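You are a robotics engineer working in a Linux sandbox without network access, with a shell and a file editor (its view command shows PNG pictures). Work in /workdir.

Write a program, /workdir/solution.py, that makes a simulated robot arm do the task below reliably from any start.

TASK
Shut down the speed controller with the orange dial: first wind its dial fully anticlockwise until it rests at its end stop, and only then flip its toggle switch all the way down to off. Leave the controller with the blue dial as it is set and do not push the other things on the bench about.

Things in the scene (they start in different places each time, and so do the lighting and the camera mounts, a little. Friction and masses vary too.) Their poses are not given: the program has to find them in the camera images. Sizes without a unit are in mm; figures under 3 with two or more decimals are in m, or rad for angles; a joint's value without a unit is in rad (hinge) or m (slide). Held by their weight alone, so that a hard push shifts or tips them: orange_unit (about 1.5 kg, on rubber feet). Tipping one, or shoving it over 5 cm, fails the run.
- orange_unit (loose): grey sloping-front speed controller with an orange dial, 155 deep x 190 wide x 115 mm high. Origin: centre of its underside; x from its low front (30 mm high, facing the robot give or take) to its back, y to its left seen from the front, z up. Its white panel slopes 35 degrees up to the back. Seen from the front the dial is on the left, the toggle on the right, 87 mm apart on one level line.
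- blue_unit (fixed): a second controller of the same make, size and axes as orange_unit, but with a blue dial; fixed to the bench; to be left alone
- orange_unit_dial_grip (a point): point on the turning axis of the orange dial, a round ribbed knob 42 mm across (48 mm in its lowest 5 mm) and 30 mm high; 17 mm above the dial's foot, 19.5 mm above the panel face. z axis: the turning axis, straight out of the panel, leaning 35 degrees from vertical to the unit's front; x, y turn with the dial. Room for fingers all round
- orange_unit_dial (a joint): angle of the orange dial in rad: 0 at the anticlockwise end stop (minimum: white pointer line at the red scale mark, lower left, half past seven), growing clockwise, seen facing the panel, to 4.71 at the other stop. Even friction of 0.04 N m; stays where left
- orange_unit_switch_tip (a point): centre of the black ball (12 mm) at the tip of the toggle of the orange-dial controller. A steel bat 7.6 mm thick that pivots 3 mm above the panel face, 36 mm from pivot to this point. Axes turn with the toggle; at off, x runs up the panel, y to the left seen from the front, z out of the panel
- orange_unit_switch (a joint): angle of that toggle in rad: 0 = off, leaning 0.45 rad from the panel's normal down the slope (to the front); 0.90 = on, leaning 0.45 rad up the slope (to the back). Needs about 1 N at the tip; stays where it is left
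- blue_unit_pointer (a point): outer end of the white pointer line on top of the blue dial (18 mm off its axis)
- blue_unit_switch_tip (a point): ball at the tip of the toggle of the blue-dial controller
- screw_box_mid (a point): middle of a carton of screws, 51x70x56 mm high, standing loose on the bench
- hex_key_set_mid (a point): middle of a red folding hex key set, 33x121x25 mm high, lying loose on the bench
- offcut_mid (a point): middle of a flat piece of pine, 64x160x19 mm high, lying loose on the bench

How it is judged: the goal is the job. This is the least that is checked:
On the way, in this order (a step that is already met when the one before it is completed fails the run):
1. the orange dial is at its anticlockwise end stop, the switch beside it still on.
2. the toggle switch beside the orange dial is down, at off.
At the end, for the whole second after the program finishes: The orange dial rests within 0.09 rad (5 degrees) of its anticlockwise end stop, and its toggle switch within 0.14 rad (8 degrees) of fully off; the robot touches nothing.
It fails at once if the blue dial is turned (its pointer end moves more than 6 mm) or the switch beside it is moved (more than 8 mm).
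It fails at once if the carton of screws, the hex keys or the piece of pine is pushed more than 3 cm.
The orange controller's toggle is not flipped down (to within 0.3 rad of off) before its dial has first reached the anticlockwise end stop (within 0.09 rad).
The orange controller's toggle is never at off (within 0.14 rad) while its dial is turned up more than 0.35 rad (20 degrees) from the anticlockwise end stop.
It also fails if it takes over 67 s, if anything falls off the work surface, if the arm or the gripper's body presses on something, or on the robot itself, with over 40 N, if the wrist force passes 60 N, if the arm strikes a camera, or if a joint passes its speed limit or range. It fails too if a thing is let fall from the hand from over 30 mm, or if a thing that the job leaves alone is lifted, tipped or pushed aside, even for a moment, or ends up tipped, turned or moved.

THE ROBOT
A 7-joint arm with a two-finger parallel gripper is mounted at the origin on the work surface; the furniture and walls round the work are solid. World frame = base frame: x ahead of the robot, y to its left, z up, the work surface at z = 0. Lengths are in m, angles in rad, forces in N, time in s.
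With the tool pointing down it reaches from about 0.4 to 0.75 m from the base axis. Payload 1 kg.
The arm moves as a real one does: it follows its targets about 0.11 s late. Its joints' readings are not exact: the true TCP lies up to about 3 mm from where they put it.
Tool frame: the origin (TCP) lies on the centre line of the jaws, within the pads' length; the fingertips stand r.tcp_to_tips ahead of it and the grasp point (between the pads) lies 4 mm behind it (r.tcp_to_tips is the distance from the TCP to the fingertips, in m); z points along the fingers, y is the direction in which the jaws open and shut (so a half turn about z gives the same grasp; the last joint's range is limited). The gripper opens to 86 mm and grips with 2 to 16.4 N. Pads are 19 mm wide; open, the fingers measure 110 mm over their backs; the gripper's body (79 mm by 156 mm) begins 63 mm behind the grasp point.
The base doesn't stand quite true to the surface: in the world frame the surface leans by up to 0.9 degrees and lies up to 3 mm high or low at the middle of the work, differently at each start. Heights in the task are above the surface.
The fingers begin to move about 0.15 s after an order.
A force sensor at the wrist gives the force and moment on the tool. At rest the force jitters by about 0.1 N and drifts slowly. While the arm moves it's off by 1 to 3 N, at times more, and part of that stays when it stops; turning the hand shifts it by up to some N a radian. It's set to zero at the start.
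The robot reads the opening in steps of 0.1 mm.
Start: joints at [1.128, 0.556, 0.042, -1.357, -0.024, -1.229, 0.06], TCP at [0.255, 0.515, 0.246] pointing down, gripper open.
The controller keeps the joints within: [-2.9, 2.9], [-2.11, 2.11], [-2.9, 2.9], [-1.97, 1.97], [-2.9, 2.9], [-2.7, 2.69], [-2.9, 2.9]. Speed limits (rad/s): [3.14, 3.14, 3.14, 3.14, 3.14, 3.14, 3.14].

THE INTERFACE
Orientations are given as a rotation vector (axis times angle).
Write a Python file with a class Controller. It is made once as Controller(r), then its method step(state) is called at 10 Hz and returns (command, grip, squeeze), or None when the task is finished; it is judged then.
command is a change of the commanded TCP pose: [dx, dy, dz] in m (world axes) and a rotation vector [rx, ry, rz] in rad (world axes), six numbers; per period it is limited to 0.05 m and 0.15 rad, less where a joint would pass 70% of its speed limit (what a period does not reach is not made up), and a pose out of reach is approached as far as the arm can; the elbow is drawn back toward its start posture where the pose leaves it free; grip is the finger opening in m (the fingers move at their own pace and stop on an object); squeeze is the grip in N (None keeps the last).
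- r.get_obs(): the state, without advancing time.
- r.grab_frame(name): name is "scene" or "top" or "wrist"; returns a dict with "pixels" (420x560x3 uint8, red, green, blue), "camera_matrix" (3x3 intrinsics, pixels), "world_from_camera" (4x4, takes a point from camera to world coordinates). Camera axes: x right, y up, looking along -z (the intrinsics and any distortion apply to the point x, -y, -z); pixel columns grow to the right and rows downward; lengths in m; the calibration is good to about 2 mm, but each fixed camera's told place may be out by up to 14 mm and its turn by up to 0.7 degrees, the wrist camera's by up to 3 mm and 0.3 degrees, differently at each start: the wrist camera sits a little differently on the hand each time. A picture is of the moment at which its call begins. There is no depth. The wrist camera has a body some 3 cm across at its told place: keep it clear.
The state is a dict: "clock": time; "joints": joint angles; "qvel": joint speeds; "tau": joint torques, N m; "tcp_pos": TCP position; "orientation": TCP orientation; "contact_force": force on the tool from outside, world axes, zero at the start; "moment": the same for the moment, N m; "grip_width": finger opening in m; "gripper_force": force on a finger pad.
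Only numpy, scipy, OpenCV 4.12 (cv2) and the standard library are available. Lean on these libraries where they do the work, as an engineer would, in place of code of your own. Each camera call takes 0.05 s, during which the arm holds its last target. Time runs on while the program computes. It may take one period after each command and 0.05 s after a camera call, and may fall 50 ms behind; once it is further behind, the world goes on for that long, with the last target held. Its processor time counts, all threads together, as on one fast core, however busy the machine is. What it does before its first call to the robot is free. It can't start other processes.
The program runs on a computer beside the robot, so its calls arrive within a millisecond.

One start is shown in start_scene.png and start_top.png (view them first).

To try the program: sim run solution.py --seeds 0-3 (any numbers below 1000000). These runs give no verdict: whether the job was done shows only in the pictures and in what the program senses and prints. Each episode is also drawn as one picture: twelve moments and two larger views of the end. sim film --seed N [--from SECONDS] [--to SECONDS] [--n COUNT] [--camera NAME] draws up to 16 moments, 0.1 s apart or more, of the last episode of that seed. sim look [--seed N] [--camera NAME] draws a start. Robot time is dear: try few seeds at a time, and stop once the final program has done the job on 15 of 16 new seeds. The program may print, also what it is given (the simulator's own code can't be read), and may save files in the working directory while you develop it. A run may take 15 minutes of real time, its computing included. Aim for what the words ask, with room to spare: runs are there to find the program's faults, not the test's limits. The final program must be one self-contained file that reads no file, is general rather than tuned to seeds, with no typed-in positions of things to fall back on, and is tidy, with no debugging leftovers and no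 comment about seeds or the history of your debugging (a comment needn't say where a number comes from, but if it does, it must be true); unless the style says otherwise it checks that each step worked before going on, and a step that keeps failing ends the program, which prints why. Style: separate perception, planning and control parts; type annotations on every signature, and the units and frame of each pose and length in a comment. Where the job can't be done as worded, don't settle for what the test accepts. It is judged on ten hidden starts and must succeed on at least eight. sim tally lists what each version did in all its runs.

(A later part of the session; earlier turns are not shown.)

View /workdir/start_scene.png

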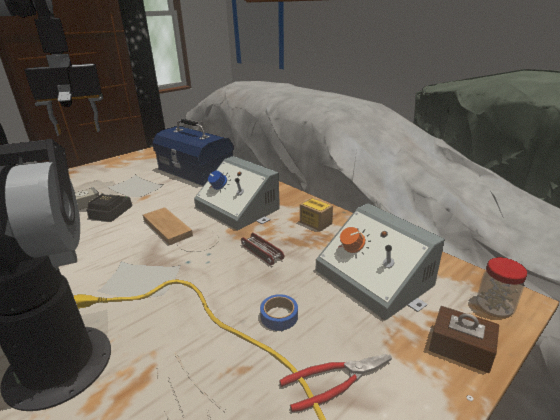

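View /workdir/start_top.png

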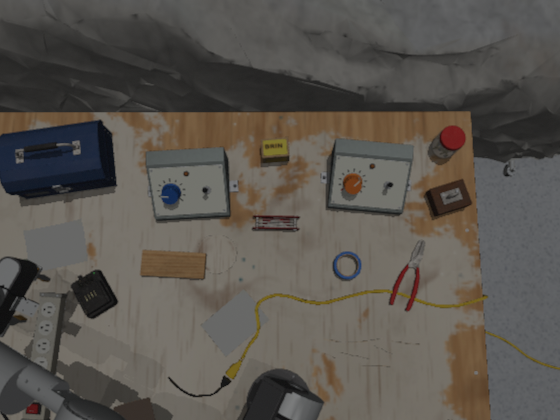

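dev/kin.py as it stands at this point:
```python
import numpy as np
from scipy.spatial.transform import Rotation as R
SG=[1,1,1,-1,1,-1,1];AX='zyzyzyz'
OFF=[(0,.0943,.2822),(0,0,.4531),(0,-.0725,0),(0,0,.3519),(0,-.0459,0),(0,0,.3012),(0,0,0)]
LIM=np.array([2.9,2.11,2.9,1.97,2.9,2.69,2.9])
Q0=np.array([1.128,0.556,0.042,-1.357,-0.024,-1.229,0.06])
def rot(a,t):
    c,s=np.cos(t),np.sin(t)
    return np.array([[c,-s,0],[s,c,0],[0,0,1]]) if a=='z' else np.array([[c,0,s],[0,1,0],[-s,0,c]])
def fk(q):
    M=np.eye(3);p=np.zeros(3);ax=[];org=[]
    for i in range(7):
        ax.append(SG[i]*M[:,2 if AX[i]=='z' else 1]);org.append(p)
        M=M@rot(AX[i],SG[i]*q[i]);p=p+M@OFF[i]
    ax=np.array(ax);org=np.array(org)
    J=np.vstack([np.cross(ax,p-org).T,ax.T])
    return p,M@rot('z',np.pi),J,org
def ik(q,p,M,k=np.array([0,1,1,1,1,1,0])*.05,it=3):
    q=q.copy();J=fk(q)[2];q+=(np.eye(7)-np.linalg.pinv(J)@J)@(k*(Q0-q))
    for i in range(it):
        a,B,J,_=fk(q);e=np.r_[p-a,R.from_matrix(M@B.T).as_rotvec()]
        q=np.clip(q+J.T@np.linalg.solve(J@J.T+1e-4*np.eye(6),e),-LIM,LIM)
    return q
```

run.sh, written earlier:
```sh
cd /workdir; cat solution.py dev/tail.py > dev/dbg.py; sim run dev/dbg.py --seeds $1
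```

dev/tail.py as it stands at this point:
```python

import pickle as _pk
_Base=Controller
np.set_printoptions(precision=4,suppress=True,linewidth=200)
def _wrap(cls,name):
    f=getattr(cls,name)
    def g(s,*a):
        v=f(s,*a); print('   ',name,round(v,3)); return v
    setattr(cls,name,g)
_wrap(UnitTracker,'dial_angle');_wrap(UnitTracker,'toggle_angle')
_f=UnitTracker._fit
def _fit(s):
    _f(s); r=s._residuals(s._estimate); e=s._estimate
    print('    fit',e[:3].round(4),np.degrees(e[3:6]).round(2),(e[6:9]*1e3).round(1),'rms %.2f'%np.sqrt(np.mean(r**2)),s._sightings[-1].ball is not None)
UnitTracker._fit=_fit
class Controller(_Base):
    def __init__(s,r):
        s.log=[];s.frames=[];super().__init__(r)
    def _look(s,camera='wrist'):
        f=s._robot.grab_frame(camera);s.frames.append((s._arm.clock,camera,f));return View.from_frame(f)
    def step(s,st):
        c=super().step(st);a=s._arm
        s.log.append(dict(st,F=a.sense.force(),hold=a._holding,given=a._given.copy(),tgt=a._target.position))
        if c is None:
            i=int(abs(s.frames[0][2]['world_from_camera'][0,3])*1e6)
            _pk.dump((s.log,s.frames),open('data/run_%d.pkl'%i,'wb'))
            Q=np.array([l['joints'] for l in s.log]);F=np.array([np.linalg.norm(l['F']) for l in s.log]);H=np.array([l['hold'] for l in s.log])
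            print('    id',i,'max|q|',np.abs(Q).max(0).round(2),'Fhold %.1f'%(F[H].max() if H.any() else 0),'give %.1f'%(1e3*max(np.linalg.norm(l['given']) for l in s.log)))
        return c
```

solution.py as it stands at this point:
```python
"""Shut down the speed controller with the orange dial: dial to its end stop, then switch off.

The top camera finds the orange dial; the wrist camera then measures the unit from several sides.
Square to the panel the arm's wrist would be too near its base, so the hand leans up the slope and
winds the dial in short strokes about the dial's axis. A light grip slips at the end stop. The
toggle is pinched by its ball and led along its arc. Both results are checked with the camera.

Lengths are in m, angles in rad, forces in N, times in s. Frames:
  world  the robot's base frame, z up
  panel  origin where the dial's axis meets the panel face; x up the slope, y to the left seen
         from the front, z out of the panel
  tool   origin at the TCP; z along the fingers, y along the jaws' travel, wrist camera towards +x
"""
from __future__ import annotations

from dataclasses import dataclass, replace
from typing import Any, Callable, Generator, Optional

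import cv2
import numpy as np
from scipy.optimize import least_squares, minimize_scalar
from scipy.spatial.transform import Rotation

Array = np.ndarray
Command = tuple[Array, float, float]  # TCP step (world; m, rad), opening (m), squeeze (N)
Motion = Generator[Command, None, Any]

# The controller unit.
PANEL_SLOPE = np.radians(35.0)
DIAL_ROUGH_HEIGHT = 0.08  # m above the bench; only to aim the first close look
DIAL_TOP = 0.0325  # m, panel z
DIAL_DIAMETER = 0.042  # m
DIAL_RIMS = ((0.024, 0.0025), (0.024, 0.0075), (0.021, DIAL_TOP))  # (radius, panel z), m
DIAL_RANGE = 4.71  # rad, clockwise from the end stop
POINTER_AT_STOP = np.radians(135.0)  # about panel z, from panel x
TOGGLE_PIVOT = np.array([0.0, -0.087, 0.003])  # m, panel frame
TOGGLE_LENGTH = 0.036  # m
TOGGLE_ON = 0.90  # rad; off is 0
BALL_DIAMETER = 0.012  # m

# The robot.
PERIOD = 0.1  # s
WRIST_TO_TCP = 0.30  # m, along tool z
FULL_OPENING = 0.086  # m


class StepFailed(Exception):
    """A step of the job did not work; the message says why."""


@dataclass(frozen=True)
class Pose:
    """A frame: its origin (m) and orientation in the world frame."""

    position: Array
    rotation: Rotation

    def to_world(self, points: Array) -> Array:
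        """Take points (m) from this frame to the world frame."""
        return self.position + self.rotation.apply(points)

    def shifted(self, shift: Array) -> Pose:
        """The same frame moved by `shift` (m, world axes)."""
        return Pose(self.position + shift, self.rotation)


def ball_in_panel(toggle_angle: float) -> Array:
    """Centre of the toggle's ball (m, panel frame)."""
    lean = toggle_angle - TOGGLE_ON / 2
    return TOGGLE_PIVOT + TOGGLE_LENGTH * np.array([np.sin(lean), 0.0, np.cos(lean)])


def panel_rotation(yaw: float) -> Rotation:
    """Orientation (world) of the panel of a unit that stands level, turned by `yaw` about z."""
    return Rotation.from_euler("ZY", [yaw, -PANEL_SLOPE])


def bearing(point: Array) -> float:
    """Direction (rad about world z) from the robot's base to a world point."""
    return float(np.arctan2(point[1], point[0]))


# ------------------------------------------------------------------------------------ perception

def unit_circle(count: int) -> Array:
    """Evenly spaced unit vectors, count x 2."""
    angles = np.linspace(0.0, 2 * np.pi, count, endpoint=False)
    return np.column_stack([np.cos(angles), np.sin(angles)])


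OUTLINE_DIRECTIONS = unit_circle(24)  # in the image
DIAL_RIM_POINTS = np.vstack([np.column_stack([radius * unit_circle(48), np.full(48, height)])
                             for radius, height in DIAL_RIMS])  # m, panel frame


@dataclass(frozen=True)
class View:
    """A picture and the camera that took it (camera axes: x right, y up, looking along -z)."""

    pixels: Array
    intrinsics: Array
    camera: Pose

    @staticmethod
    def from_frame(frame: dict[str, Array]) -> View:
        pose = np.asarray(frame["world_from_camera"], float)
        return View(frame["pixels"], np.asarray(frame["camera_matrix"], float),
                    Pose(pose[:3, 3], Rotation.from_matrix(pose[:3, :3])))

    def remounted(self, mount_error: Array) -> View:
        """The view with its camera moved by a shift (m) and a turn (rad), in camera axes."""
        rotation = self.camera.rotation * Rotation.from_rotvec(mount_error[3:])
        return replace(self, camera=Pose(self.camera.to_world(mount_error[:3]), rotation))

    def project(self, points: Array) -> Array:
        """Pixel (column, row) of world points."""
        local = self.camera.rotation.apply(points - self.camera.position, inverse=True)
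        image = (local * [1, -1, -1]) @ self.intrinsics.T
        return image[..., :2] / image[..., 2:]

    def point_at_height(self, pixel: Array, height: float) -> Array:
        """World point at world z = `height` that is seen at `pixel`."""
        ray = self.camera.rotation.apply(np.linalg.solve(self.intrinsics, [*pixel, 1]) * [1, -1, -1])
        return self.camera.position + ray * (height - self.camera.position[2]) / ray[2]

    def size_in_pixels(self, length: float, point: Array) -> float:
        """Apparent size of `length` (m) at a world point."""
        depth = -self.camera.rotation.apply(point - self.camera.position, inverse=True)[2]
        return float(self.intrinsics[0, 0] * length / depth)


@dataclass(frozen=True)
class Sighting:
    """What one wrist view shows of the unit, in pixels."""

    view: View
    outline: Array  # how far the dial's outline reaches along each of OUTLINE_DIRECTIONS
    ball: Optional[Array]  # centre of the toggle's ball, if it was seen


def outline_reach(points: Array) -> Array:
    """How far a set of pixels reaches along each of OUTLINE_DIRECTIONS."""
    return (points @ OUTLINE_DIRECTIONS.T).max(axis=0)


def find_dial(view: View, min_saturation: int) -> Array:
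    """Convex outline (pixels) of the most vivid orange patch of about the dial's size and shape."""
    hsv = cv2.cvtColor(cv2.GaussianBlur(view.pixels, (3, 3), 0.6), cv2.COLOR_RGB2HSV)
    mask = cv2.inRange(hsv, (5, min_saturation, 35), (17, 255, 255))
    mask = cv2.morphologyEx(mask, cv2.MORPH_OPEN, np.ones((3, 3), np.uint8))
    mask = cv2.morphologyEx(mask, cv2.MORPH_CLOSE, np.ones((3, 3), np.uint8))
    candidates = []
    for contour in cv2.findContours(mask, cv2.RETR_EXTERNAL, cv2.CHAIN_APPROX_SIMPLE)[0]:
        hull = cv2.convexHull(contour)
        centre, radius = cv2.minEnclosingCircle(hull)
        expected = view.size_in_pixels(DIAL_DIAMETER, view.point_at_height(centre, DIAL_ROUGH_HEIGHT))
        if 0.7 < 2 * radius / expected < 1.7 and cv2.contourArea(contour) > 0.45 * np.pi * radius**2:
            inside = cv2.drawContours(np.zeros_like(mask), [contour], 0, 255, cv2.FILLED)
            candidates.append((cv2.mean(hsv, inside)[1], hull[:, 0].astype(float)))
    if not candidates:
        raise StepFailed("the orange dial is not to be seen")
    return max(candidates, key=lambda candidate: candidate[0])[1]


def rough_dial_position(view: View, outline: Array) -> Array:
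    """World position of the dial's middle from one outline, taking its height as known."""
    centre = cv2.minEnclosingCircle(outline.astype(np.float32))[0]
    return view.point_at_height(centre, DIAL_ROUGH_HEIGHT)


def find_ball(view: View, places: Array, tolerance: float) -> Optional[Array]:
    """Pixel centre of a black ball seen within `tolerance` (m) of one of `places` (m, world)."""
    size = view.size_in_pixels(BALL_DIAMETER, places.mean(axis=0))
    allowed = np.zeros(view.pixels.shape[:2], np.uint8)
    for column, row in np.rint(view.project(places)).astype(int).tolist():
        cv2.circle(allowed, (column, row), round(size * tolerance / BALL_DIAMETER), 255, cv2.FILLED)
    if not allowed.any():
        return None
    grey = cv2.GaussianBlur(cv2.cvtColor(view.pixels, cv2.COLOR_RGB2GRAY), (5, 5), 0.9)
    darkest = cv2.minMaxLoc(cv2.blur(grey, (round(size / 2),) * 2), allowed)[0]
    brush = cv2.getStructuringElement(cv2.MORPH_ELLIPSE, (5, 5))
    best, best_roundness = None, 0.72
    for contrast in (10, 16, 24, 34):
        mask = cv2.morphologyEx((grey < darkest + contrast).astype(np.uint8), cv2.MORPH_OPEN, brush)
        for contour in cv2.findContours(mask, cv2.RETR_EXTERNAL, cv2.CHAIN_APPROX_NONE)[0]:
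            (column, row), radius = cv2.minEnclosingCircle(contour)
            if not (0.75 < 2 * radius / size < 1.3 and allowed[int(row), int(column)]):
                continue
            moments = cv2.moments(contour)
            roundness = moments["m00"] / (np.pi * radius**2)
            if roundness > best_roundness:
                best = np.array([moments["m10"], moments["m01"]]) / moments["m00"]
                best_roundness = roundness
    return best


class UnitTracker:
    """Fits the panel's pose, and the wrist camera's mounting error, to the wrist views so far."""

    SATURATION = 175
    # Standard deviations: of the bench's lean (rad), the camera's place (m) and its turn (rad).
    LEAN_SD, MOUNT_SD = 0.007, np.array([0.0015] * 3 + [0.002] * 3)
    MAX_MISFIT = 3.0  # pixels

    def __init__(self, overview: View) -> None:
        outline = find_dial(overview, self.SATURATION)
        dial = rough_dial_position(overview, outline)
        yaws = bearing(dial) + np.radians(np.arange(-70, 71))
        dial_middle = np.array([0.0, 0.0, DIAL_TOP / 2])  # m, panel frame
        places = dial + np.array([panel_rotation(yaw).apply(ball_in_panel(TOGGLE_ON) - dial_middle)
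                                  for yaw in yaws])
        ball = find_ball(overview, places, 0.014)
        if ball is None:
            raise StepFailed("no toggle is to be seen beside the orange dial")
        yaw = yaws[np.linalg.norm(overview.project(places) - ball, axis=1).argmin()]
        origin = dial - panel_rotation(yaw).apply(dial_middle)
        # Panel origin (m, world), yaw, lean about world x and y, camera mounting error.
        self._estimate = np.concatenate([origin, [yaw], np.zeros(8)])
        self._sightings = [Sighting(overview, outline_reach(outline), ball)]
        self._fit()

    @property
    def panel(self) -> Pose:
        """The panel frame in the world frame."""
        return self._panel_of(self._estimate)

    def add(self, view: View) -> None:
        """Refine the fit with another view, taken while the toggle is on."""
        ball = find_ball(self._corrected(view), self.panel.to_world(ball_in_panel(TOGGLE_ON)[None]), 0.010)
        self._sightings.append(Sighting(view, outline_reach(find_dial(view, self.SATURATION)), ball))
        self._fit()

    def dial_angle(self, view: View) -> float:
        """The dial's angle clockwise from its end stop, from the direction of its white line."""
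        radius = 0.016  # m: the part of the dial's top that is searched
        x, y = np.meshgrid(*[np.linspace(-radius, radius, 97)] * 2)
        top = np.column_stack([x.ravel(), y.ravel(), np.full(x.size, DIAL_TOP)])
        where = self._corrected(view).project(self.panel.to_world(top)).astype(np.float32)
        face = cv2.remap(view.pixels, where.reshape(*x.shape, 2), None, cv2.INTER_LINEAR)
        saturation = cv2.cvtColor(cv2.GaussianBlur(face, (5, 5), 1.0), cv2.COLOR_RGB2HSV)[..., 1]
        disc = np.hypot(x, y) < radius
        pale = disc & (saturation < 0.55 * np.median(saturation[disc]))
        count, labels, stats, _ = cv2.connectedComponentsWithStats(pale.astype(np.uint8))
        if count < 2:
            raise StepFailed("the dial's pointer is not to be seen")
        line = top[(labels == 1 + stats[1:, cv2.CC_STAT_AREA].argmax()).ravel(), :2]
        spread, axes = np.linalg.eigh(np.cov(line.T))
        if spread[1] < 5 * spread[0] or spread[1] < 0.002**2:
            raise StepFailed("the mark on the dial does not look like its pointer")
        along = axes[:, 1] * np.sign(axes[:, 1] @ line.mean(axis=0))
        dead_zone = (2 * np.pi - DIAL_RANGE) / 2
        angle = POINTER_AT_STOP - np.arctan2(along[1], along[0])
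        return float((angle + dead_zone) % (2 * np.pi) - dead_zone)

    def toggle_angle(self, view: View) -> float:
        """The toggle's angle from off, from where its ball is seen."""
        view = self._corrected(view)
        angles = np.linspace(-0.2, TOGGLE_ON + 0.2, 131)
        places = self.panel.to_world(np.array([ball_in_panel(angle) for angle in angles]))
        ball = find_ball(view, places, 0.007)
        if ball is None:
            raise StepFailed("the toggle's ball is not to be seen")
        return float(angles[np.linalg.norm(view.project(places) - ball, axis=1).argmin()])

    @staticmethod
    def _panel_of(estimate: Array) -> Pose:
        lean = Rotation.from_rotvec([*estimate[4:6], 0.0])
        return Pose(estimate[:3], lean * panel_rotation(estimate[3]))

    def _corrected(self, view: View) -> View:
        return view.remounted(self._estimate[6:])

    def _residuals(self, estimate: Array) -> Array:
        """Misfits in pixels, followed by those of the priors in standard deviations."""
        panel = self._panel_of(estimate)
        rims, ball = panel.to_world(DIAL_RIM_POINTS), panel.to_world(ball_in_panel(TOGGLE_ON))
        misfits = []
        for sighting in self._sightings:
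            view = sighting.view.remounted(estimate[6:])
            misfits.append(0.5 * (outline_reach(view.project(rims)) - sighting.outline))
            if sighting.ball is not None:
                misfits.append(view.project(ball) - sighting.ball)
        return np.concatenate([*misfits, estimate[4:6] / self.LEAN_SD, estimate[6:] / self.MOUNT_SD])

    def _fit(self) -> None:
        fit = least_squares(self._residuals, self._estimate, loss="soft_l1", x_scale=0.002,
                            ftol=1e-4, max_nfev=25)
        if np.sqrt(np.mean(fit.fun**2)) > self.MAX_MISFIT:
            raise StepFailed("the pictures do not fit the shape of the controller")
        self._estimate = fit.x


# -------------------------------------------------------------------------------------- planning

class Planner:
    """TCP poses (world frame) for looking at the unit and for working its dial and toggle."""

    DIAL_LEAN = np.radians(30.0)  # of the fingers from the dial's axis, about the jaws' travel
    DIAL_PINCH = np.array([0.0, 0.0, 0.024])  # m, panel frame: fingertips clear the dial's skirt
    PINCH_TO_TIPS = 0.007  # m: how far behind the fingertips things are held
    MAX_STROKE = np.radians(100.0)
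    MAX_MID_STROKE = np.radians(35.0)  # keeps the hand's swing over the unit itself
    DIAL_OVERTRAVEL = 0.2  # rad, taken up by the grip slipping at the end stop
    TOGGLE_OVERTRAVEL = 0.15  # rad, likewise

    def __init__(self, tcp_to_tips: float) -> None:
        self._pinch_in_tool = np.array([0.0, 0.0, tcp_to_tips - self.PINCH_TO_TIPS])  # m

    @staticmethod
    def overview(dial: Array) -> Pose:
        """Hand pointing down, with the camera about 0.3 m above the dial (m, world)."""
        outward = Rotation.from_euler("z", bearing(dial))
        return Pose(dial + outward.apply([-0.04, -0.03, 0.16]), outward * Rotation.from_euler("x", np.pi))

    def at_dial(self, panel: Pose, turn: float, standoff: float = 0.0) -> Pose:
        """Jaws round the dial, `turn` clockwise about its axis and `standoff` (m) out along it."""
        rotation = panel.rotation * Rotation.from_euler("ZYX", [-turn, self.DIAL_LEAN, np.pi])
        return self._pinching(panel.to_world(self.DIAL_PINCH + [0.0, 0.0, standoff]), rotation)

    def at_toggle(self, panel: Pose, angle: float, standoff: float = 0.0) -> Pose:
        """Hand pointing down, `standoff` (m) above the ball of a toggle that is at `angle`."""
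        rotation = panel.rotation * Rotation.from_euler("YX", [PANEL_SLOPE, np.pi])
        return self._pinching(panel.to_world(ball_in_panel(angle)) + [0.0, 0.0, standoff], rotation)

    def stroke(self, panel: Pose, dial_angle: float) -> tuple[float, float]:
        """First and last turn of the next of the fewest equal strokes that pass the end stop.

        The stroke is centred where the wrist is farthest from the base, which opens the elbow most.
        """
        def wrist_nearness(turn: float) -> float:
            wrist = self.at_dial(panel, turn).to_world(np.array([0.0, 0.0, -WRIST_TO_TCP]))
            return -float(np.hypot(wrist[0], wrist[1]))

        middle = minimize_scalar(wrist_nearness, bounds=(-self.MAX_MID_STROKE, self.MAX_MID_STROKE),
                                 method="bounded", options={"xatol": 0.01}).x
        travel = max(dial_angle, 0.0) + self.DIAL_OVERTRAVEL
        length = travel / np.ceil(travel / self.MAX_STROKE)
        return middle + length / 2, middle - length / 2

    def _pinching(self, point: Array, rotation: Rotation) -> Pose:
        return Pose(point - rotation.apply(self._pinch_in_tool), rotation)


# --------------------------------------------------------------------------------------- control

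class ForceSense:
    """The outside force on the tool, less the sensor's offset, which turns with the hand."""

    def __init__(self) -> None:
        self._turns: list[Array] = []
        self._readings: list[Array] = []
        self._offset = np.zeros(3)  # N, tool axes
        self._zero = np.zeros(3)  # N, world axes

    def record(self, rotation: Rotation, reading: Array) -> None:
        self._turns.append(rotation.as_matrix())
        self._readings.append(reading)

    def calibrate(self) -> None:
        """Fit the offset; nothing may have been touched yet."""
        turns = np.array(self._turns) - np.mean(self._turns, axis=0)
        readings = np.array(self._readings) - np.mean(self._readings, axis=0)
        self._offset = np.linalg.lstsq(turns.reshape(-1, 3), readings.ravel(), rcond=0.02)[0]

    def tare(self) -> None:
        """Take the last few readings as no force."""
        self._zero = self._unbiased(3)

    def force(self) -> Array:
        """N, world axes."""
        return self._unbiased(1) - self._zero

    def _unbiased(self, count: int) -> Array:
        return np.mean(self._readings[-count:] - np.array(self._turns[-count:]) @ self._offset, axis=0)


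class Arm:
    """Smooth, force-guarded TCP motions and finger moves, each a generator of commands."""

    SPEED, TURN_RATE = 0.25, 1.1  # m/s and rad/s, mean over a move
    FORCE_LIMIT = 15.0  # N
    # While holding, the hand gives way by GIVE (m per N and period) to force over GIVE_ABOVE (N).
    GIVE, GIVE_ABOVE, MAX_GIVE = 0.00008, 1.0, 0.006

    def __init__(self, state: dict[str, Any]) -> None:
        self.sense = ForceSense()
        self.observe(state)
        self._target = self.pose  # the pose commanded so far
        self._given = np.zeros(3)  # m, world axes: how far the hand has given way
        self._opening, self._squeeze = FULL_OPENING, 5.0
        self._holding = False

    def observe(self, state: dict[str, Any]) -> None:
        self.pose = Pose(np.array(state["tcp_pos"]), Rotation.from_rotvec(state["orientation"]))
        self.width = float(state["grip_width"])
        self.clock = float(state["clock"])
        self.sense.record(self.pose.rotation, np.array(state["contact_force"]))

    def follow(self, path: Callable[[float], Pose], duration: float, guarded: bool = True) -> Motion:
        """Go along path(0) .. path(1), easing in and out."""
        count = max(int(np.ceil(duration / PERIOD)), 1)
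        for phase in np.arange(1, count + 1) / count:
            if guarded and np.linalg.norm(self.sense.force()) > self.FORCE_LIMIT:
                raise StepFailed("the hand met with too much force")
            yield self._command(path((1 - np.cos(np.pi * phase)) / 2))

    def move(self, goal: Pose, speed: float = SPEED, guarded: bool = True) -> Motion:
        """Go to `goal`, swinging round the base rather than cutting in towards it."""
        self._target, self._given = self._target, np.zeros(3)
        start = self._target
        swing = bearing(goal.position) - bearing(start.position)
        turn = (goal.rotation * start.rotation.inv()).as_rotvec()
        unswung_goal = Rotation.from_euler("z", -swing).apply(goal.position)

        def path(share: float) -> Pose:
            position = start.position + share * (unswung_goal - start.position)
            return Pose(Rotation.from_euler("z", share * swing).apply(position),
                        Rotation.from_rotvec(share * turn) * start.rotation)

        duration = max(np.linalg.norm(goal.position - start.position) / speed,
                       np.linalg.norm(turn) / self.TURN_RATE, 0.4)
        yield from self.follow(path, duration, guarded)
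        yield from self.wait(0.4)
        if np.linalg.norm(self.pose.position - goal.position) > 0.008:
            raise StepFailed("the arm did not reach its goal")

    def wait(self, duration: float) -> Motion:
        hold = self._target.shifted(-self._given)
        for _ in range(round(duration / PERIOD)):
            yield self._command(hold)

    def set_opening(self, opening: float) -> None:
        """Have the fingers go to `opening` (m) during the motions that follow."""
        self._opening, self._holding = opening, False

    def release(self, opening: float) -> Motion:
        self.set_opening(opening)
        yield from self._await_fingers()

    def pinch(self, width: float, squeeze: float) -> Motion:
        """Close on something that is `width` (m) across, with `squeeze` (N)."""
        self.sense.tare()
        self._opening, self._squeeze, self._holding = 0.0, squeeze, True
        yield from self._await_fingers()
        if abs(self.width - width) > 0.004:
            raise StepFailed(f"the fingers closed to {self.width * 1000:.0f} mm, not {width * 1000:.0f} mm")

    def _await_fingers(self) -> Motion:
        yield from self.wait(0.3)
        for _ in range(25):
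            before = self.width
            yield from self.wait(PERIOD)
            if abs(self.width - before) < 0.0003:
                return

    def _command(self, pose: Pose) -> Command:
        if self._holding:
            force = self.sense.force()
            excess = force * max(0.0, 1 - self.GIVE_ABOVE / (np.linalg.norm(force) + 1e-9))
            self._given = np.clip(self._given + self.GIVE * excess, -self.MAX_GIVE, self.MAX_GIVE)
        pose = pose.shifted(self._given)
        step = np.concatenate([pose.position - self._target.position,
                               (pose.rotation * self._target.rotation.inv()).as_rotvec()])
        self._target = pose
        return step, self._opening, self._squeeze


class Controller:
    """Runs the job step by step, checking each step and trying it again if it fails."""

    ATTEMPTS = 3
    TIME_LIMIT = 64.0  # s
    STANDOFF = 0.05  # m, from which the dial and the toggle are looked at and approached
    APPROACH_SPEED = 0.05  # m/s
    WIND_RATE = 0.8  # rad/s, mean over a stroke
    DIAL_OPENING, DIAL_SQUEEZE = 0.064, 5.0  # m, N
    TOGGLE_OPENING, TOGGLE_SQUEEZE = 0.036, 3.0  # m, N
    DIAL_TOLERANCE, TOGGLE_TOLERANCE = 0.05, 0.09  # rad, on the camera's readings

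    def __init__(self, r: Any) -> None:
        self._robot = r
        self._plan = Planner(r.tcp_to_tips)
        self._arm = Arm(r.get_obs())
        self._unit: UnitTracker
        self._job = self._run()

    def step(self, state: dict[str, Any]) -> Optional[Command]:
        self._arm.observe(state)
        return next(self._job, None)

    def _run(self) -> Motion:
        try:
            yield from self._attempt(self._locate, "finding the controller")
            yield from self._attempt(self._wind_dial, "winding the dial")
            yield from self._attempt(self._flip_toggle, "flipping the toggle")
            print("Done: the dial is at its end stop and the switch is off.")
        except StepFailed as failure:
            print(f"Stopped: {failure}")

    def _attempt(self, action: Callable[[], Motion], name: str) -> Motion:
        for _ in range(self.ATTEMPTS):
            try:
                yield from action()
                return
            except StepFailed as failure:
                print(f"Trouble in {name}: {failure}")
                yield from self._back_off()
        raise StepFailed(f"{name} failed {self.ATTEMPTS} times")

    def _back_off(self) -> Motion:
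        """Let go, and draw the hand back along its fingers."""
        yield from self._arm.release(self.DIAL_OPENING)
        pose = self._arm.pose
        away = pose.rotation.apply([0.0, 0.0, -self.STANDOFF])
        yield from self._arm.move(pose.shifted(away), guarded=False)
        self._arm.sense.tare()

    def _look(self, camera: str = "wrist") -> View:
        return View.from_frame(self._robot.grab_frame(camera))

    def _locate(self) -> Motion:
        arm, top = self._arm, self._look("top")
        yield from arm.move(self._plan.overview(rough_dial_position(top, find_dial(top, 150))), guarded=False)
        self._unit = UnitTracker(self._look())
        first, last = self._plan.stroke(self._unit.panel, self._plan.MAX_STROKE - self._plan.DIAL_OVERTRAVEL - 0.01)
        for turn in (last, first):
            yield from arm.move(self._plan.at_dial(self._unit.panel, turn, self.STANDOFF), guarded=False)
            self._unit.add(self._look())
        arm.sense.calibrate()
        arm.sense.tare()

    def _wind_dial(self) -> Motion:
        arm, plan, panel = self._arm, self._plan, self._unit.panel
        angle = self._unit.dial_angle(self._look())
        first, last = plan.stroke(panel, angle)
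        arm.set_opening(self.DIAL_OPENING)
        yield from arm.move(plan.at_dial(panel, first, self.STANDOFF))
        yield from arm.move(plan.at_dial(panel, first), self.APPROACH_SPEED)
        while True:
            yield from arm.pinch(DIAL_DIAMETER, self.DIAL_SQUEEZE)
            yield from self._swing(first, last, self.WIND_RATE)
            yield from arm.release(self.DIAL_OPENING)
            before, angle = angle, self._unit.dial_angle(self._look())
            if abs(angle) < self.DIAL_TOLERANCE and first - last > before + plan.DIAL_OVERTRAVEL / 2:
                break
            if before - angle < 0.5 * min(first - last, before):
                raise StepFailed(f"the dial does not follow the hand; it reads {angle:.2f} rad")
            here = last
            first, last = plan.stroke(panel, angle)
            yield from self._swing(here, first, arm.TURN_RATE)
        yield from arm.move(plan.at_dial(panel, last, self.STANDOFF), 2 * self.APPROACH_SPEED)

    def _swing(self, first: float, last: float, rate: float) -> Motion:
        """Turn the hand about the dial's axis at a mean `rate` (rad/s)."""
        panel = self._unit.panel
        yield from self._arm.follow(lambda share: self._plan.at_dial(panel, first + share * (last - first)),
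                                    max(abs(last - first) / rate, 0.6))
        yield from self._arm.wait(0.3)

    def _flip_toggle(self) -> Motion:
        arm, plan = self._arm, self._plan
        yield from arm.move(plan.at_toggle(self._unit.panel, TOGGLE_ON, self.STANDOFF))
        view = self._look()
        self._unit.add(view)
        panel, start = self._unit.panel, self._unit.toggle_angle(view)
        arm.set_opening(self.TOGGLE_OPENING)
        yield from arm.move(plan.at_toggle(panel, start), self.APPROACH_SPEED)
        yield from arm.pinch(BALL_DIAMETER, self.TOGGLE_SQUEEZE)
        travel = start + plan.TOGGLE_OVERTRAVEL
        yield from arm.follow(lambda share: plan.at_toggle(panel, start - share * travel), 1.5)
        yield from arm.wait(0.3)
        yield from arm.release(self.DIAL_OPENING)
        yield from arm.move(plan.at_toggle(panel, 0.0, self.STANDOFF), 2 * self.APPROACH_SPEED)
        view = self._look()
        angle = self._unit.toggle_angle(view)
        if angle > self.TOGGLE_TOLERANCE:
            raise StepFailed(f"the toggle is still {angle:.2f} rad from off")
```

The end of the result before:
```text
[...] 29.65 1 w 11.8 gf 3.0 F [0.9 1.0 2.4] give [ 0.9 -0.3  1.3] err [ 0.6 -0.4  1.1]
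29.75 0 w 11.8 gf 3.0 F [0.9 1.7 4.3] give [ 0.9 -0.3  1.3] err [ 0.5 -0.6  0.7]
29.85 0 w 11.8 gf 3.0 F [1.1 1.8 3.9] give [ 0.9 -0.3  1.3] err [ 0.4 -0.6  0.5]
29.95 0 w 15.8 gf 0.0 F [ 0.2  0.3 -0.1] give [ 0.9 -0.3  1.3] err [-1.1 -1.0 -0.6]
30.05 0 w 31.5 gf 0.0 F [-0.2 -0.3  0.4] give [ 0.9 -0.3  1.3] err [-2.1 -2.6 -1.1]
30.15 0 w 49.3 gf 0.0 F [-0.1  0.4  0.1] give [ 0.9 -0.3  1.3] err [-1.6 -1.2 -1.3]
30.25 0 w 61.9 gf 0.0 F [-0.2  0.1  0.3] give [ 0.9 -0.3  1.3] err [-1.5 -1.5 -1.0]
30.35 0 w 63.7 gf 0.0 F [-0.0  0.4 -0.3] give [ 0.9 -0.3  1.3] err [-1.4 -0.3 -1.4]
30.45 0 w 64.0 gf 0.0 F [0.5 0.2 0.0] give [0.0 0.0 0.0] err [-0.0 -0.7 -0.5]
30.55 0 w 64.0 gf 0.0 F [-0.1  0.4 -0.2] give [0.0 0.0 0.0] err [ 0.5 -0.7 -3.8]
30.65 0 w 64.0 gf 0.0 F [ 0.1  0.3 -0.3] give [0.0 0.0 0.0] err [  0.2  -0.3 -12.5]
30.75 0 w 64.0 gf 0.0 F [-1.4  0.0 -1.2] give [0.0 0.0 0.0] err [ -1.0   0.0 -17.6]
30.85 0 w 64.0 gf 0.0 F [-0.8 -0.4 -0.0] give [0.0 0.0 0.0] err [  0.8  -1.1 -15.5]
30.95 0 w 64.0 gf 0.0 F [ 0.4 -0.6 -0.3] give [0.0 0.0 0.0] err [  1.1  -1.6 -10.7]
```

```bash
cd /workdir; python3 - <<'E'
s=open('solution.py').read()
def rep(a,b):
    global s
    assert s.count(a)==1,a
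    s=s.replace(a,b)
def between(a,b,new):
    global s
    i=s.index(a);j=s.index(b,i) if b else len(s)
    s=s[:i]+new+s[j:]
rep("DIAL_RIMS = ((0.024, 0.0025), (0.024, 0.0075), (0.021, DIAL_TOP))  # (radius, panel z), m",
"# (radius, panel z) in m of the circles that make the dial's outline; its edges are rounded.\nDIAL_RIMS = ((0.0235, 0.0025), (0.0235, 0.005), (0.021, 0.029), (0.0195, DIAL_TOP))")
rep("DIAL_ROUGH_HEIGHT = 0.08 ","DIAL_ROUGH_HEIGHT = 0.085 ")
rep('''    """Fits the panel's pose, and the wrist camera's mounting error, to the wrist views so far."""''',
'''    """Fits the panel's pose and the wrist camera's mounting error to wrist views; reads the controls."""''')
rep('''    MAX_MISFIT = 3.0  # pixels
''','''    SLIDE_SD = np.array([0.005, 0.005, 0.02])  # of the unit's sliding: world x, y (m), yaw (rad)
    MAX_MISFIT = 3.0  # pixels
''')
rep('''        self._sightings = [Sighting(overview, outline_reach(outline), ball)]
        self._fit()
''','''        self._survey = [Sighting(overview, outline_reach(outline), ball)]
        self._fit_survey()
''')
between("    def add(self, view","    def dial_angle",'''    def survey(self, view: View) -> None:
        """Refine everything with another view of the still untouched unit."""
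        self._survey.append(self._sight(view, toggle_on=True))
        self._fit_survey()

    def refresh(self, view: View, toggle_on: bool) -> None:
        """Follow any sliding of the unit on the bench; its yaw shows only while the toggle is on."""
        sighting, known = self._sight(view, toggle_on), self._estimate

        def slid(slide: Array) -> Array:
            estimate = known.copy()
            estimate[[0, 1, 3]] += slide
            return estimate

        def residuals(slide: Array) -> Array:
            return np.concatenate([self._misfits(slid(slide), sighting), slide / self.SLIDE_SD])

        self._estimate = slid(self._solve(residuals, np.zeros(3)))

''')
between("    def _residuals(self","# -------------------------------------------------------------------------------------- planning",'''    def _sight(self, view: View, toggle_on: bool) -> Sighting:
        place = self.panel.to_world(ball_in_panel(TOGGLE_ON)[None])
        ball = find_ball(self._corrected(view), place, 0.012) if toggle_on else None
        return Sighting(view, outline_reach(find_dial(view, self.SATURATION)), ball)

    def _misfits(self, estimate: Array, sighting: Sighting) -> Array:
        """Pixels from what was seen to what `estimate` predicts; the many outline values count half."""
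        panel, view = self._panel_of(estimate), sighting.view.remounted(estimate[6:])
        outline = 0.5 * (outline_reach(view.project(panel.to_world(DIAL_RIM_POINTS))) - sighting.outline)
        if sighting.ball is None:
            return outline
        return np.concatenate([outline, view.project(panel.to_world(ball_in_panel(TOGGLE_ON))) - sighting.ball])

    def _fit_survey(self) -> None:
        def residuals(estimate: Array) -> Array:
            misfits = [self._misfits(estimate, sighting) for sighting in self._survey]
            return np.concatenate([*misfits, estimate[4:6] / self.LEAN_SD, estimate[6:] / self.MOUNT_SD])

        self._estimate = self._solve(residuals, self._estimate)

    def _solve(self, residuals: Callable[[Array], Array], guess: Array) -> Array:
        fit = least_squares(residuals, guess, loss="soft_l1", x_scale=0.002, ftol=1e-4, max_nfev=40)
        if np.median(np.abs(fit.fun)) > self.MAX_MISFIT:
            raise StepFailed("the pictures do not fit the shape of the controller")
        return fit.x


''')
rep("MAX_MISFIT = 3.0  # pixels","MAX_MISFIT = 1.5  # pixels, median")
between("class Planner:","# --------------------------------------------------------------------------------------- control",'''class Planner:
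    """TCP poses (world frame) for looking at the unit and for working its dial and toggle.

    A `turn` is the hand's angle about the dial's axis, clockwise from leaning straight up the slope.
    """

    DIAL_LEAN = np.radians(30.0)  # of the fingers from the dial's axis, about the jaws' travel
    DIAL_PINCH = np.array([0.0, 0.0, 0.024])  # m, panel frame: fingertips clear the dial's skirt
    PINCH_TO_TIPS = 0.007  # m: how far behind the fingertips things are held
    CLEARANCE = 0.03  # m of withdrawal that takes the fingertips clear of the dial or the ball
    MAX_STROKE = np.radians(95.0)
    MID_STROKE_RANGE = np.radians([-25.0, 35.0])  # the hand swings little beyond the unit's side
    DIAL_OVERTRAVEL = 0.15  # rad, taken up by the grip slipping at the end stop
    TOGGLE_OVERTRAVEL = 0.15  # rad, likewise

    def __init__(self, tcp_to_tips: float) -> None:
        self._pinch_in_tool = np.array([0.0, 0.0, tcp_to_tips - self.PINCH_TO_TIPS])  # m

    @staticmethod
    def overview(dial: Array) -> Pose:
        """Hand pointing down, with the camera about 0.3 m above the dial (m, world)."""
        outward = Rotation.from_euler("z", bearing(dial))
        return Pose(dial + outward.apply([-0.015, -0.03, 0.16]), outward * Rotation.from_euler("x", np.pi))

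    def dial_view(self, panel: Pose, turn: float) -> Pose:
        """A close look at the dial, with the hand held as for gripping it at `turn`."""
        return self.at_dial(panel, turn, self.CLEARANCE).shifted(np.array([0.0, 0.0, 0.03]))

    def panel_view(self, panel: Pose) -> Pose:
        """Hand pointing down, with both the dial and the toggle well inside the picture."""
        between = np.array([0.02, TOGGLE_PIVOT[1] / 2, 0.11])  # m, panel frame
        return Pose(panel.to_world(between), self._downward(panel))

    def at_dial(self, panel: Pose, turn: float, standoff: float = 0.0) -> Pose:
        """Jaws round the dial at `turn`, or `standoff` (m) out along its axis."""
        rotation = panel.rotation * Rotation.from_euler("ZYX", [-turn, self.DIAL_LEAN, np.pi])
        return self._pinching(panel.to_world(self.DIAL_PINCH + [0.0, 0.0, standoff]), rotation)

    def at_toggle(self, panel: Pose, angle: float, standoff: float = 0.0) -> Pose:
        """Jaws round the ball of a toggle that is at `angle`, or `standoff` (m) above it."""
        return self._pinching(panel.to_world(ball_in_panel(angle)) + [0.0, 0.0, standoff], self._downward(panel))

    def swing(self, panel: Pose, length: float) -> tuple[float, float]:
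        """First and last turn of an anticlockwise swing, centred where the arm is least cramped."""
        def wrist_nearness(turn: float) -> float:
            wrist = self.at_dial(panel, turn).to_world(np.array([0.0, 0.0, -WRIST_TO_TCP]))
            return -float(np.hypot(wrist[0], wrist[1]))

        middle = minimize_scalar(wrist_nearness, bounds=self.MID_STROKE_RANGE, method="bounded",
                                 options={"xatol": 0.01}).x
        return middle + length / 2, middle - length / 2

    def stroke_length(self, dial_angle: float) -> float:
        """Length (rad) of each of the fewest equal strokes that carry the dial to its end stop."""
        travel = max(dial_angle, 0.0) + self.DIAL_OVERTRAVEL
        return travel / np.ceil(travel / self.MAX_STROKE)

    @staticmethod
    def _downward(panel: Pose) -> Rotation:
        return panel.rotation * Rotation.from_euler("YX", [PANEL_SLOPE, np.pi])

    def _pinching(self, point: Array, rotation: Rotation) -> Pose:
        return Pose(point - rotation.apply(self._pinch_in_tool), rotation)


''')
between("class Arm:",None,'''class Arm:
    """Smooth, force-guarded TCP motions and finger moves; a Motion yields a command each period."""

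    SPEED, TURN_RATE = 0.25, 1.0  # m/s and rad/s, mean over a move
    FORCE_LIMIT = 12.0  # N
    # While holding, the hand gives way by GIVE (m per N and period) to force over GIVE_ABOVE (N),
    # by up to MAX_GIVE (m) along each axis.
    GIVE, GIVE_ABOVE, MAX_GIVE = 0.0002, 0.7, 0.007

    def __init__(self, state: dict[str, Any]) -> None:
        self.sense = ForceSense()
        self.observe(state)
        self._target = self.pose  # the pose commanded so far
        self._given = np.zeros(3)  # m, world axes: how far the hand has given way
        self._opening, self._squeeze = FULL_OPENING, 3.0  # m, N
        self._holding = False

    def observe(self, state: dict[str, Any]) -> None:
        self.pose = Pose(np.array(state["tcp_pos"]), Rotation.from_rotvec(state["orientation"]))
        self.width = float(state["grip_width"])
        self.clock = float(state["clock"])
        self.sense.record(self.pose.rotation, np.array(state["contact_force"]))

    def step_to(self, pose: Pose, guarded: bool = True) -> Command:
        """The command that takes the target to `pose`, plus what the hand has given way."""
        force = self.sense.force()
        strength = np.linalg.norm(force)
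        if guarded and strength > self.FORCE_LIMIT:
            raise StepFailed(f"the hand met with {strength:.0f} N")
        if not self._holding:
            self._given = 0.8 * self._given
        elif strength > self.GIVE_ABOVE:
            give = self.GIVE * force * (1 - self.GIVE_ABOVE / strength)
            self._given = np.clip(self._given + give, -self.MAX_GIVE, self.MAX_GIVE)
        pose = pose.shifted(self._given)
        step = np.concatenate([pose.position - self._target.position,
                               (pose.rotation * self._target.rotation.inv()).as_rotvec()])
        self._target = pose
        return step, self._opening, self._squeeze

    def follow(self, path: Callable[[float], Pose], duration: float, guarded: bool = True) -> Motion:
        """Go along path(0) .. path(1), easing in and out."""
        count = int(np.ceil(max(duration, 0.4) / PERIOD))
        for phase in np.arange(1, count + 1) / count:
            yield self.step_to(path((1 - np.cos(np.pi * phase)) / 2), guarded)

    def move(self, goal: Pose, speed: float = SPEED, guarded: bool = True) -> Motion:
        """Go to `goal` and settle, swinging round the base rather than cutting in towards it."""
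        start, self._given = self._target, np.zeros(3)
        swing = bearing(goal.position) - bearing(start.position)
        turn = (goal.rotation * start.rotation.inv()).as_rotvec()
        unswung_goal = Rotation.from_euler("z", -swing).apply(goal.position)

        def path(share: float) -> Pose:
            position = start.position + share * (unswung_goal - start.position)
            return Pose(Rotation.from_euler("z", share * swing).apply(position),
                        Rotation.from_rotvec(share * turn) * start.rotation)

        duration = max(np.linalg.norm(goal.position - start.position) / speed,
                       np.linalg.norm(turn) / self.TURN_RATE)
        yield from self.follow(path, duration, guarded)
        yield from self.wait(0.4)
        if np.linalg.norm(self.pose.position - goal.position) > 0.008:
            self._target = self.pose
            raise StepFailed("the arm did not reach its goal")

    def wait(self, duration: float) -> Motion:
        for _ in range(round(duration / PERIOD)):
            yield np.zeros(6), self._opening, self._squeeze

    def open(self, opening: float) -> None:
        """Order the fingers to `opening` (m); they move during the motion that follows."""
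        self._opening, self._holding = opening, False

    def close(self, squeeze: float) -> None:
        """Order the fingers to grip with `squeeze` (N); they move during the motion that follows."""
        self._opening, self._squeeze, self._holding = 0.0, squeeze, True

    def check_holding(self, width: float) -> None:
        """Fail unless the fingers have stopped on something `width` (m) across."""
        if abs(self.width - width) > 0.003:
            raise StepFailed(f"the fingers stand {self.width * 1000:.0f} mm apart, not {width * 1000:.0f} mm")


class Controller:
    """Runs the job step by step, checking each step and trying it again if it fails."""

    ATTEMPTS = 3
    LAST_RETRY = 56.0  # s on the clock
    FINGER_TIME = 0.6  # s for the fingers to open or close
    APPROACH_SPEED = 0.05  # m/s
    RUN_UP, RUN_UP_RATE = 0.135, 0.15  # rad, rad/s
    WIND_RATE, WIND_ACCELERATION = 0.5, 0.8  # rad/s, rad/s^2
    DIAL_OPENING, DIAL_SQUEEZE, MAX_DIAL_SQUEEZE = 0.064, 3.5, 8.0  # m, N, N
    TOGGLE_OPENING, TOGGLE_SQUEEZE = 0.036, 3.0  # m, N
    DIAL_TOLERANCE, TOGGLE_TOLERANCE = 0.06, 0.09  # rad, on the camera's readings

    def __init__(self, r: Any) -> None:
        self._robot = r
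        self._plan = Planner(r.tcp_to_tips)
        self._arm = Arm(r.get_obs())
        self._unit: UnitTracker
        self._dial_squeeze = self.DIAL_SQUEEZE
        self._job = self._run()

    def step(self, state: dict[str, Any]) -> Optional[Command]:
        self._arm.observe(state)
        return next(self._job, None)

    def _run(self) -> Motion:
        try:
            yield from self._attempt(self._locate, "finding the controller")
            yield from self._attempt(self._wind_dial, "winding the dial")
            yield from self._attempt(self._flip_toggle, "flipping the toggle")
            print("Done: the dial is at its end stop and the switch is off.")
        except StepFailed as failure:
            print(f"Stopped: {failure}")

    def _attempt(self, action: Callable[[], Motion], name: str) -> Motion:
        for _ in range(self.ATTEMPTS):
            try:
                yield from action()
                return
            except StepFailed as failure:
                print(f"Trouble in {name}: {failure}")
            yield from self._back_off()
            if self._arm.clock > self.LAST_RETRY:
                raise StepFailed(f"no time is left for {name} again")
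        raise StepFailed(f"{name} failed {self.ATTEMPTS} times")

    def _back_off(self) -> Motion:
        """Let go, and draw the hand back along its fingers."""
        arm = self._arm
        arm.open(self.DIAL_OPENING)
        yield from arm.wait(self.FINGER_TIME)
        yield from arm.move(arm.pose.shifted(arm.pose.rotation.apply([0.0, 0.0, -0.05])), 0.1, guarded=False)
        arm.sense.tare()

    def _look(self, camera: str = "wrist") -> View:
        return View.from_frame(self._robot.grab_frame(camera))

    def _locate(self) -> Motion:
        """Find the unit from above, then measure it from both ends of the longest stroke."""
        arm, plan = self._arm, self._plan
        top = self._look("top")
        yield from arm.move(plan.overview(rough_dial_position(top, find_dial(top, 150))), guarded=False)
        self._unit = unit = UnitTracker(self._look())
        for turn in reversed(plan.swing(unit.panel, plan.MAX_STROKE)):
            yield from arm.move(plan.dial_view(unit.panel, turn), guarded=False)
            unit.survey(self._look())
        arm.sense.calibrate()
        arm.sense.tare()

    def _read_dial(self) -> float:
        """The dial's angle from its end stop (rad), read while the toggle is still on."""
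        view = self._look()
        self._unit.refresh(view, toggle_on=True)
        return self._unit.dial_angle(view)

    def _wind_dial(self) -> Motion:
        """Wind in strokes until the hand has gone on past the dial, which shows its end stop."""
        arm, plan = self._arm, self._plan
        angle = self._read_dial()
        panel, length = self._unit.panel, plan.stroke_length(angle)
        first, last = plan.swing(panel, length + self.RUN_UP)
        arm.open(self.DIAL_OPENING)
        yield from arm.move(plan.at_dial(panel, first, plan.CLEARANCE))
        yield from arm.move(plan.at_dial(panel, first), self.APPROACH_SPEED)
        while True:
            yield from self._stroke(panel, first, last)
            before, angle = angle, self._read_dial()
            if angle < self.DIAL_TOLERANCE and length > before + plan.DIAL_OVERTRAVEL / 2:
                break
            if before - angle < 0.7 * min(length, before) - self.DIAL_TOLERANCE / 2:
                if self._dial_squeeze >= self.MAX_DIAL_SQUEEZE:
                    raise StepFailed(f"the dial does not follow the hand; it reads {angle:.2f} rad")
                self._dial_squeeze = min(1.6 * self._dial_squeeze, self.MAX_DIAL_SQUEEZE)
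            here, length = last, plan.stroke_length(angle)
            first, last = plan.swing(panel, length + self.RUN_UP)
            yield from arm.follow(lambda share: plan.at_dial(panel, here + share * (first - here)),
                                  abs(first - here) / arm.TURN_RATE)
            yield from arm.wait(0.4)
        yield from arm.move(plan.at_dial(panel, last, plan.CLEARANCE), self.APPROACH_SPEED)
        yield from arm.move(plan.panel_view(panel))
        angle = self._read_dial()
        if angle > self.DIAL_TOLERANCE:
            raise StepFailed(f"the dial is still {angle:.2f} rad from its end stop")

    def _stroke(self, panel: Pose, first: float, last: float) -> Motion:
        """Swing from turn `first` to `last` with the dial, and let go.

        The fingers close during a slow run-up: the joints stick as they start to move, and a hand
        that already held the dial then would tug at the unit.
        """
        arm, plan = self._arm, self._plan
        arm.sense.tare()
        turn, rate = first, self.RUN_UP_RATE
        while turn > last:
            if first - turn > self.RUN_UP - self.RUN_UP_RATE * self.FINGER_TIME - 1e-6:
                arm.close(self._dial_squeeze)
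            if first - turn > self.RUN_UP - 1e-6:
                arm.check_holding(DIAL_DIAMETER)
                braking = np.sqrt(2 * self.WIND_ACCELERATION * (turn - last))
                rate = min(rate + self.WIND_ACCELERATION * PERIOD, self.WIND_RATE, braking)
            turn = max(turn - rate * PERIOD, last)
            yield arm.step_to(plan.at_dial(panel, turn))
        arm.open(self.DIAL_OPENING)
        yield from arm.wait(self.FINGER_TIME)

    def _read_toggle(self) -> float:
        """The toggle's angle from off (rad)."""
        view = self._look()
        self._unit.refresh(view, toggle_on=False)
        return self._unit.toggle_angle(view)

    def _flip_toggle(self) -> Motion:
        """Lead the ball along its arc to just past off, and look at the result."""
        arm, plan = self._arm, self._plan
        yield from arm.move(plan.panel_view(self._unit.panel))
        start = self._read_toggle()
        panel, travel = self._unit.panel, start + plan.TOGGLE_OVERTRAVEL
        arm.open(self.TOGGLE_OPENING)
        yield from arm.move(plan.at_toggle(panel, start, plan.CLEARANCE), 0.12)
        yield from arm.move(plan.at_toggle(panel, start), self.APPROACH_SPEED)
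        arm.sense.tare()
        arm.close(self.TOGGLE_SQUEEZE)
        yield from arm.wait(self.FINGER_TIME)
        arm.check_holding(BALL_DIAMETER)
        yield from arm.follow(lambda share: plan.at_toggle(panel, start - share * travel), 2.0)
        yield from arm.wait(0.2)
        arm.open(self.TOGGLE_OPENING)
        yield from arm.wait(self.FINGER_TIME)
        yield from arm.move(plan.at_toggle(panel, 0.0, plan.CLEARANCE), self.APPROACH_SPEED)
        arm.open(FULL_OPENING)
        yield from arm.move(plan.panel_view(panel), 0.12)
        angle = self._read_toggle()
        if angle > self.TOGGLE_TOLERANCE:
            raise StepFailed(f"the toggle is still {angle:.2f} rad from off")
''')
open('solution.py','w').write(s)
t=open('dev/tail.py').read()
i=t.index('_f=UnitTracker._fit');j=t.index('class Controller')
t=t[:i]+'''_f=UnitTracker._fit_survey
def _fit(s):
    _f(s); e=s._estimate; r=np.concatenate([s._misfits(e,x) for x in s._survey]); s.e0=e.copy()
    if len(s._survey)==3: print('    fit',e[:3].round(4),np.degrees(e[3:6]).round(2),(e[6:9]*1e3).round(1),'rms %.2f'%np.sqrt(np.mean(r**2)),[x.ball is not None for x in s._survey])
UnitTracker._fit_survey=_fit
_r=UnitTracker.refresh
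def _ref(s,v,toggle_on):
    _r(s,v,toggle_on); d=s._estimate-s.e0; x=s._sight(v,toggle_on)
    print('    slide',(d[:2]*1e3).round(1),np.degrees(d[3]).round(1),'med %.2f'%np.median(np.abs(s._misfits(s._estimate,x))),x.ball is not None,end='')
UnitTracker.refresh=_ref
'''+t[j:]
open('dev/tail.py','w').write(t)
E
cat > dev/reach2.py <<'E'
import sys;sys.path.insert(0,'dev');sys.path.insert(0,'.')
from kin import *
from solution import *
np.set_printoptions(precision=2,suppress=True,linewidth=200)
K=np.array([0.001,-0.108,0.054,0.118,0.041,0.032,-0.003])
P=Planner(.008)
from scipy.spatial.transform import Slerp
for x,y in [(.48,-.13),(.48,-.19),(.49,-.14),(.48,.22),(.48,.28),(.59,.28),(.59,-.19)]:
  for yaw in (-20,0,20):
    pn=Pose(np.array([x,y,.072]),panel_rotation(np.radians(yaw)));a,b=P.swing(pn,P.MAX_STROKE);f,l=P.swing(pn,P.MAX_STROKE+.135)
    W=[P.overview(pn.position+[-.01,0,.013]),P.dial_view(pn,b),P.dial_view(pn,a),P.at_dial(pn,f,.03),P.at_dial(pn,f),P.at_dial(pn,l),P.at_dial(pn,f),P.at_dial(pn,l),P.at_dial(pn,l,.03),P.panel_view(pn),P.at_toggle(pn,.9),P.at_toggle(pn,-.15)]
    q=Q0.copy();o=[];e=0
    for w in W:
        a0,B,_,_=fk(q);s=Slerp([0,1],R.from_matrix([B,w.rotation.as_matrix()]))
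        for t in np.linspace(0,1,20): q=ik(q,a0+(w.position-a0)*t,s(t).as_matrix(),K)
        o.append(q[3]);e=max(e,np.linalg.norm(fk(q)[0]-w.position))
    print(x,y,yaw,np.array(o),'%.1f'%(e*1e3))
E
python3 dev/reach2.py; sh dev/run.sh 0-2
```

```text
0.48 -0.13 -20 [-1.58 -1.97 -1.9  -1.95 -1.92 -1.97 -1.91 -1.97 -1.97 -1.74 -1.71 -1.82] 9.9
0.48 -0.13 0 [-1.58 -1.91 -1.9  -1.93 -1.9  -1.91 -1.91 -1.91 -1.93 -1.73 -1.65 -1.74] 0.0
0.48 -0.13 20 [-1.58 -1.92 -1.69 -1.73 -1.72 -1.95 -1.7  -1.94 -1.94 -1.67 -1.56 -1.64] 0.0
0.48 -0.19 -20 [-1.52 -1.91 -1.86 -1.9  -1.87 -1.91 -1.87 -1.91 -1.92 -1.69 -1.64 -1.74] 0.0
0.48 -0.19 0 [-1.52 -1.85 -1.79 -1.83 -1.81 -1.87 -1.81 -1.87 -1.88 -1.66 -1.56 -1.65] 0.0
0.48 -0.19 20 [-1.52 -1.86 -1.57 -1.61 -1.6  -1.91 -1.58 -1.9  -1.89 -1.6  -1.48 -1.56] 0.0
0.49 -0.14 -20 [-1.55 -1.95 -1.86 -1.92 -1.89 -1.94 -1.88 -1.93 -1.94 -1.71 -1.68 -1.79] 0.0
0.49 -0.14 0 [-1.55 -1.87 -1.86 -1.9  -1.87 -1.88 -1.87 -1.88 -1.9  -1.7  -1.61 -1.7 ] 0.0
0.49 -0.14 20 [-1.55 -1.88 -1.65 -1.69 -1.68 -1.92 -1.66 -1.91 -1.91 -1.64 -1.52 -1.6 ] 0.0
0.48 0.22 -20 [-1.54 -1.57 -1.82 -1.89 -1.89 -1.6  -1.87 -1.58 -1.57 -1.71 -1.8  -1.89] 0.0
0.48 0.22 0 [-1.54 -1.8  -1.82 -1.88 -1.86 -1.79 -1.84 -1.78 -1.77 -1.69 -1.71 -1.82] 0.0
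0.48 0.22 20 [-1.54 -1.93 -1.83 -1.88 -1.84 -1.9  -1.83 -1.89 -1.89 -1.66 -1.63 -1.74] 0.0
0.48 0.28 -20 [-1.46 -1.41 -1.73 -1.81 -1.81 -1.45 -1.79 -1.43 -1.42 -1.63 -1.74 -1.82] 0.0
0.48 0.28 0 [-1.46 -1.66 -1.75 -1.81 -1.79 -1.66 -1.77 -1.64 -1.64 -1.62 -1.66 -1.76] 0.0
0.48 0.28 20 [-1.46 -1.86 -1.74 -1.79 -1.76 -1.83 -1.74 -1.81 -1.82 -1.58 -1.56 -1.68] 0.0
0.59 0.28 -20 [-1.11 -1.1  -1.45 -1.53 -1.52 -1.14 -1.5  -1.12 -1.12 -1.33 -1.42 -1.52] 0.0
0.59 0.28 0 [-1.11 -1.39 -1.44 -1.51 -1.49 -1.4  -1.46 -1.39 -1.39 -1.31 -1.33 -1.45] 0.0
0.59 0.28 20 [-1.11 -1.55 -1.46 -1.52 -1.48 -1.55 -1.46 -1.53 -1.55 -1.28 -1.22 -1.35] 0.0
0.59 -0.19 -20 [-1.19 -1.62 -1.56 -1.62 -1.58 -1.64 -1.57 -1.63 -1.65 -1.39 -1.32 -1.45] 0.0
0.59 -0.19 0 [-1.19 -1.55 -1.54 -1.59 -1.56 -1.58 -1.56 -1.58 -1.6  -1.36 -1.23 -1.34] 0.0
0.59 -0.19 20 [-1.19 -1.55 -1.3  -1.35 -1.34 -1.62 -1.32 -1.61 -1.6  -1.28 -1.12 -1.22] 0.0
seed 0: ran (53.9 s)
  peaks (forces smoothed over 0.04 s; joint_speed as a share of its limit): {'wrist_N': 7.31, 'joint_speed': 0.31}
  printed:
        fit [0.5559 0.2409 0.074 ] [-17.66   0.16  -0.09] [-0.   2.2 -0. ] rms 0.46 [True, True, True]
        slide [0. 0.] 0.0 med 0.27 True    dial_angle 3.071
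        slide [-0.4 -1. ] -0.1 med 0.22 True    dial_angle 1.434
        slide [-0.4 -1.1] -0.1 med 0.25 True    dial_angle -0.055
        slide [-0.   0.6] 0.0 med 0.19 True    dial_angle -0.028
        slide [0.  0.9] 0.2 med 0.21 False    toggle_angle 0.9
        slide [0.1 1.1] 0.4 med 0.20 False    toggle_angle 0.16
    Trouble in flipping the toggle: the toggle is still 0.16 rad from off
        slide [0.1 1.2] 0.6 med 0.20 False    toggle_angle 0.15
        slide [0.1 1.1] 0.8 med 0.20 False    toggle_angle 0.13
    Trouble in flipping the toggle: the toggle is still 0.13 rad from off
        slide [0.1 1.3] 0.9 med 0.17 False    toggle_angle 0.12
        slide [0.1 1.2] 1.1 med 0.22 False    toggle_angle 0.1
    Trouble in flipping the toggle: the toggle is still 0.10 rad from off
    Stopped: flipping the toggle failed 3 times
        id 278712 max|q| [1.13 0.96 0.22 1.69 0.61 1.27 0.93] Fhold 7.4 give 8.9
seed 1: ran (29.26 s, 0.06 s of it while the program computed)
  peaks (forces smoothed over 0.04 s; joint_speed as a share of its limit): {'wrist_N': 7.17, 'joint_speed': 0.35}
  printed:
        fit [ 0.5054 -0.1799  0.0715] [15.79 -0.09  0.  ] [1.4 0.6 1.4] rms 0.45 [True, True, False]
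        slide [-0.1  0.3] -0.0 med 0.33 False    dial_angle 1.649
        slide [-0.3  0.3] -0.1 med 0.14 True    dial_angle 0.686
        slide [-0.2  0.4] -0.2 med 0.16 True    dial_angle -0.019
        slide [-0.5  0.3] -0.1 med 0.26 True    dial_angle -0.019
        slide [-0.6  0.4] -0.0 med 0.25 False    toggle_angle 0.9
        slide [-0.6  0.4] 0.0 med 0.31 False    toggle_angle 0.05
    Done: the dial is at its end stop and the switch is off.
        id 285231 max|q| [1.13 0.74 0.3  1.82 0.72 1.23 0.77] Fhold 7.3 give 4.4
seed 2: ran (45.1 s)
  peaks (forces smoothed over 0.04 s; joint_speed as a share of its limit): {'wrist_N': 7.22, 'joint_speed': 0.32}
  printed:
        fit [0.5245 0.242  0.0698] [-14.97   0.19  -0.11] [ 0.   3.7 -0.2] rms 0.42 [True, True, True]
        slide [-0.   0.1] 0.0 med 0.23 True    dial_angle 2.632
        slide [-0.6 -0.2] 0.1 med 0.24 True    dial_angle 1.305
        slide [-0.5 -0.2] -0.0 med 0.19 True    dial_angle -0.029
        slide [0.  0.4] -0.0 med 0.25 True    dial_angle -0.025
        slide [0.  0.7] 0.2 med 0.25 False    toggle_angle 0.89
        slide [0.1 0.9] 0.4 med 0.23 False    toggle_angle 0.16
    Trouble in flipping the toggle: the toggle is still 0.16 rad from off
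    Trouble in flipping the toggle: the arm did not reach its goal
        slide [-0.  1.] 0.5 med 0.20 False    toggle_angle 0.14
        slide [-0.  1.] 0.6 med 0.21 False    toggle_angle 0.13
    Trouble in flipping the toggle: the toggle is still 0.13 rad from off
    Stopped: flipping the toggle failed 3 times
        id 257815 max|q| [1.13 0.9  0.24 1.78 0.57 1.23 0.87] Fhold 6.5 give 7.4
seed 0 drawn, picture: /workdir/pics/film_19_0.png
seed 1 drawn, picture: /workdir/pics/film_19_1.png
seed 2 drawn, picture: /workdir/pics/film_19_2.png
3 run
```

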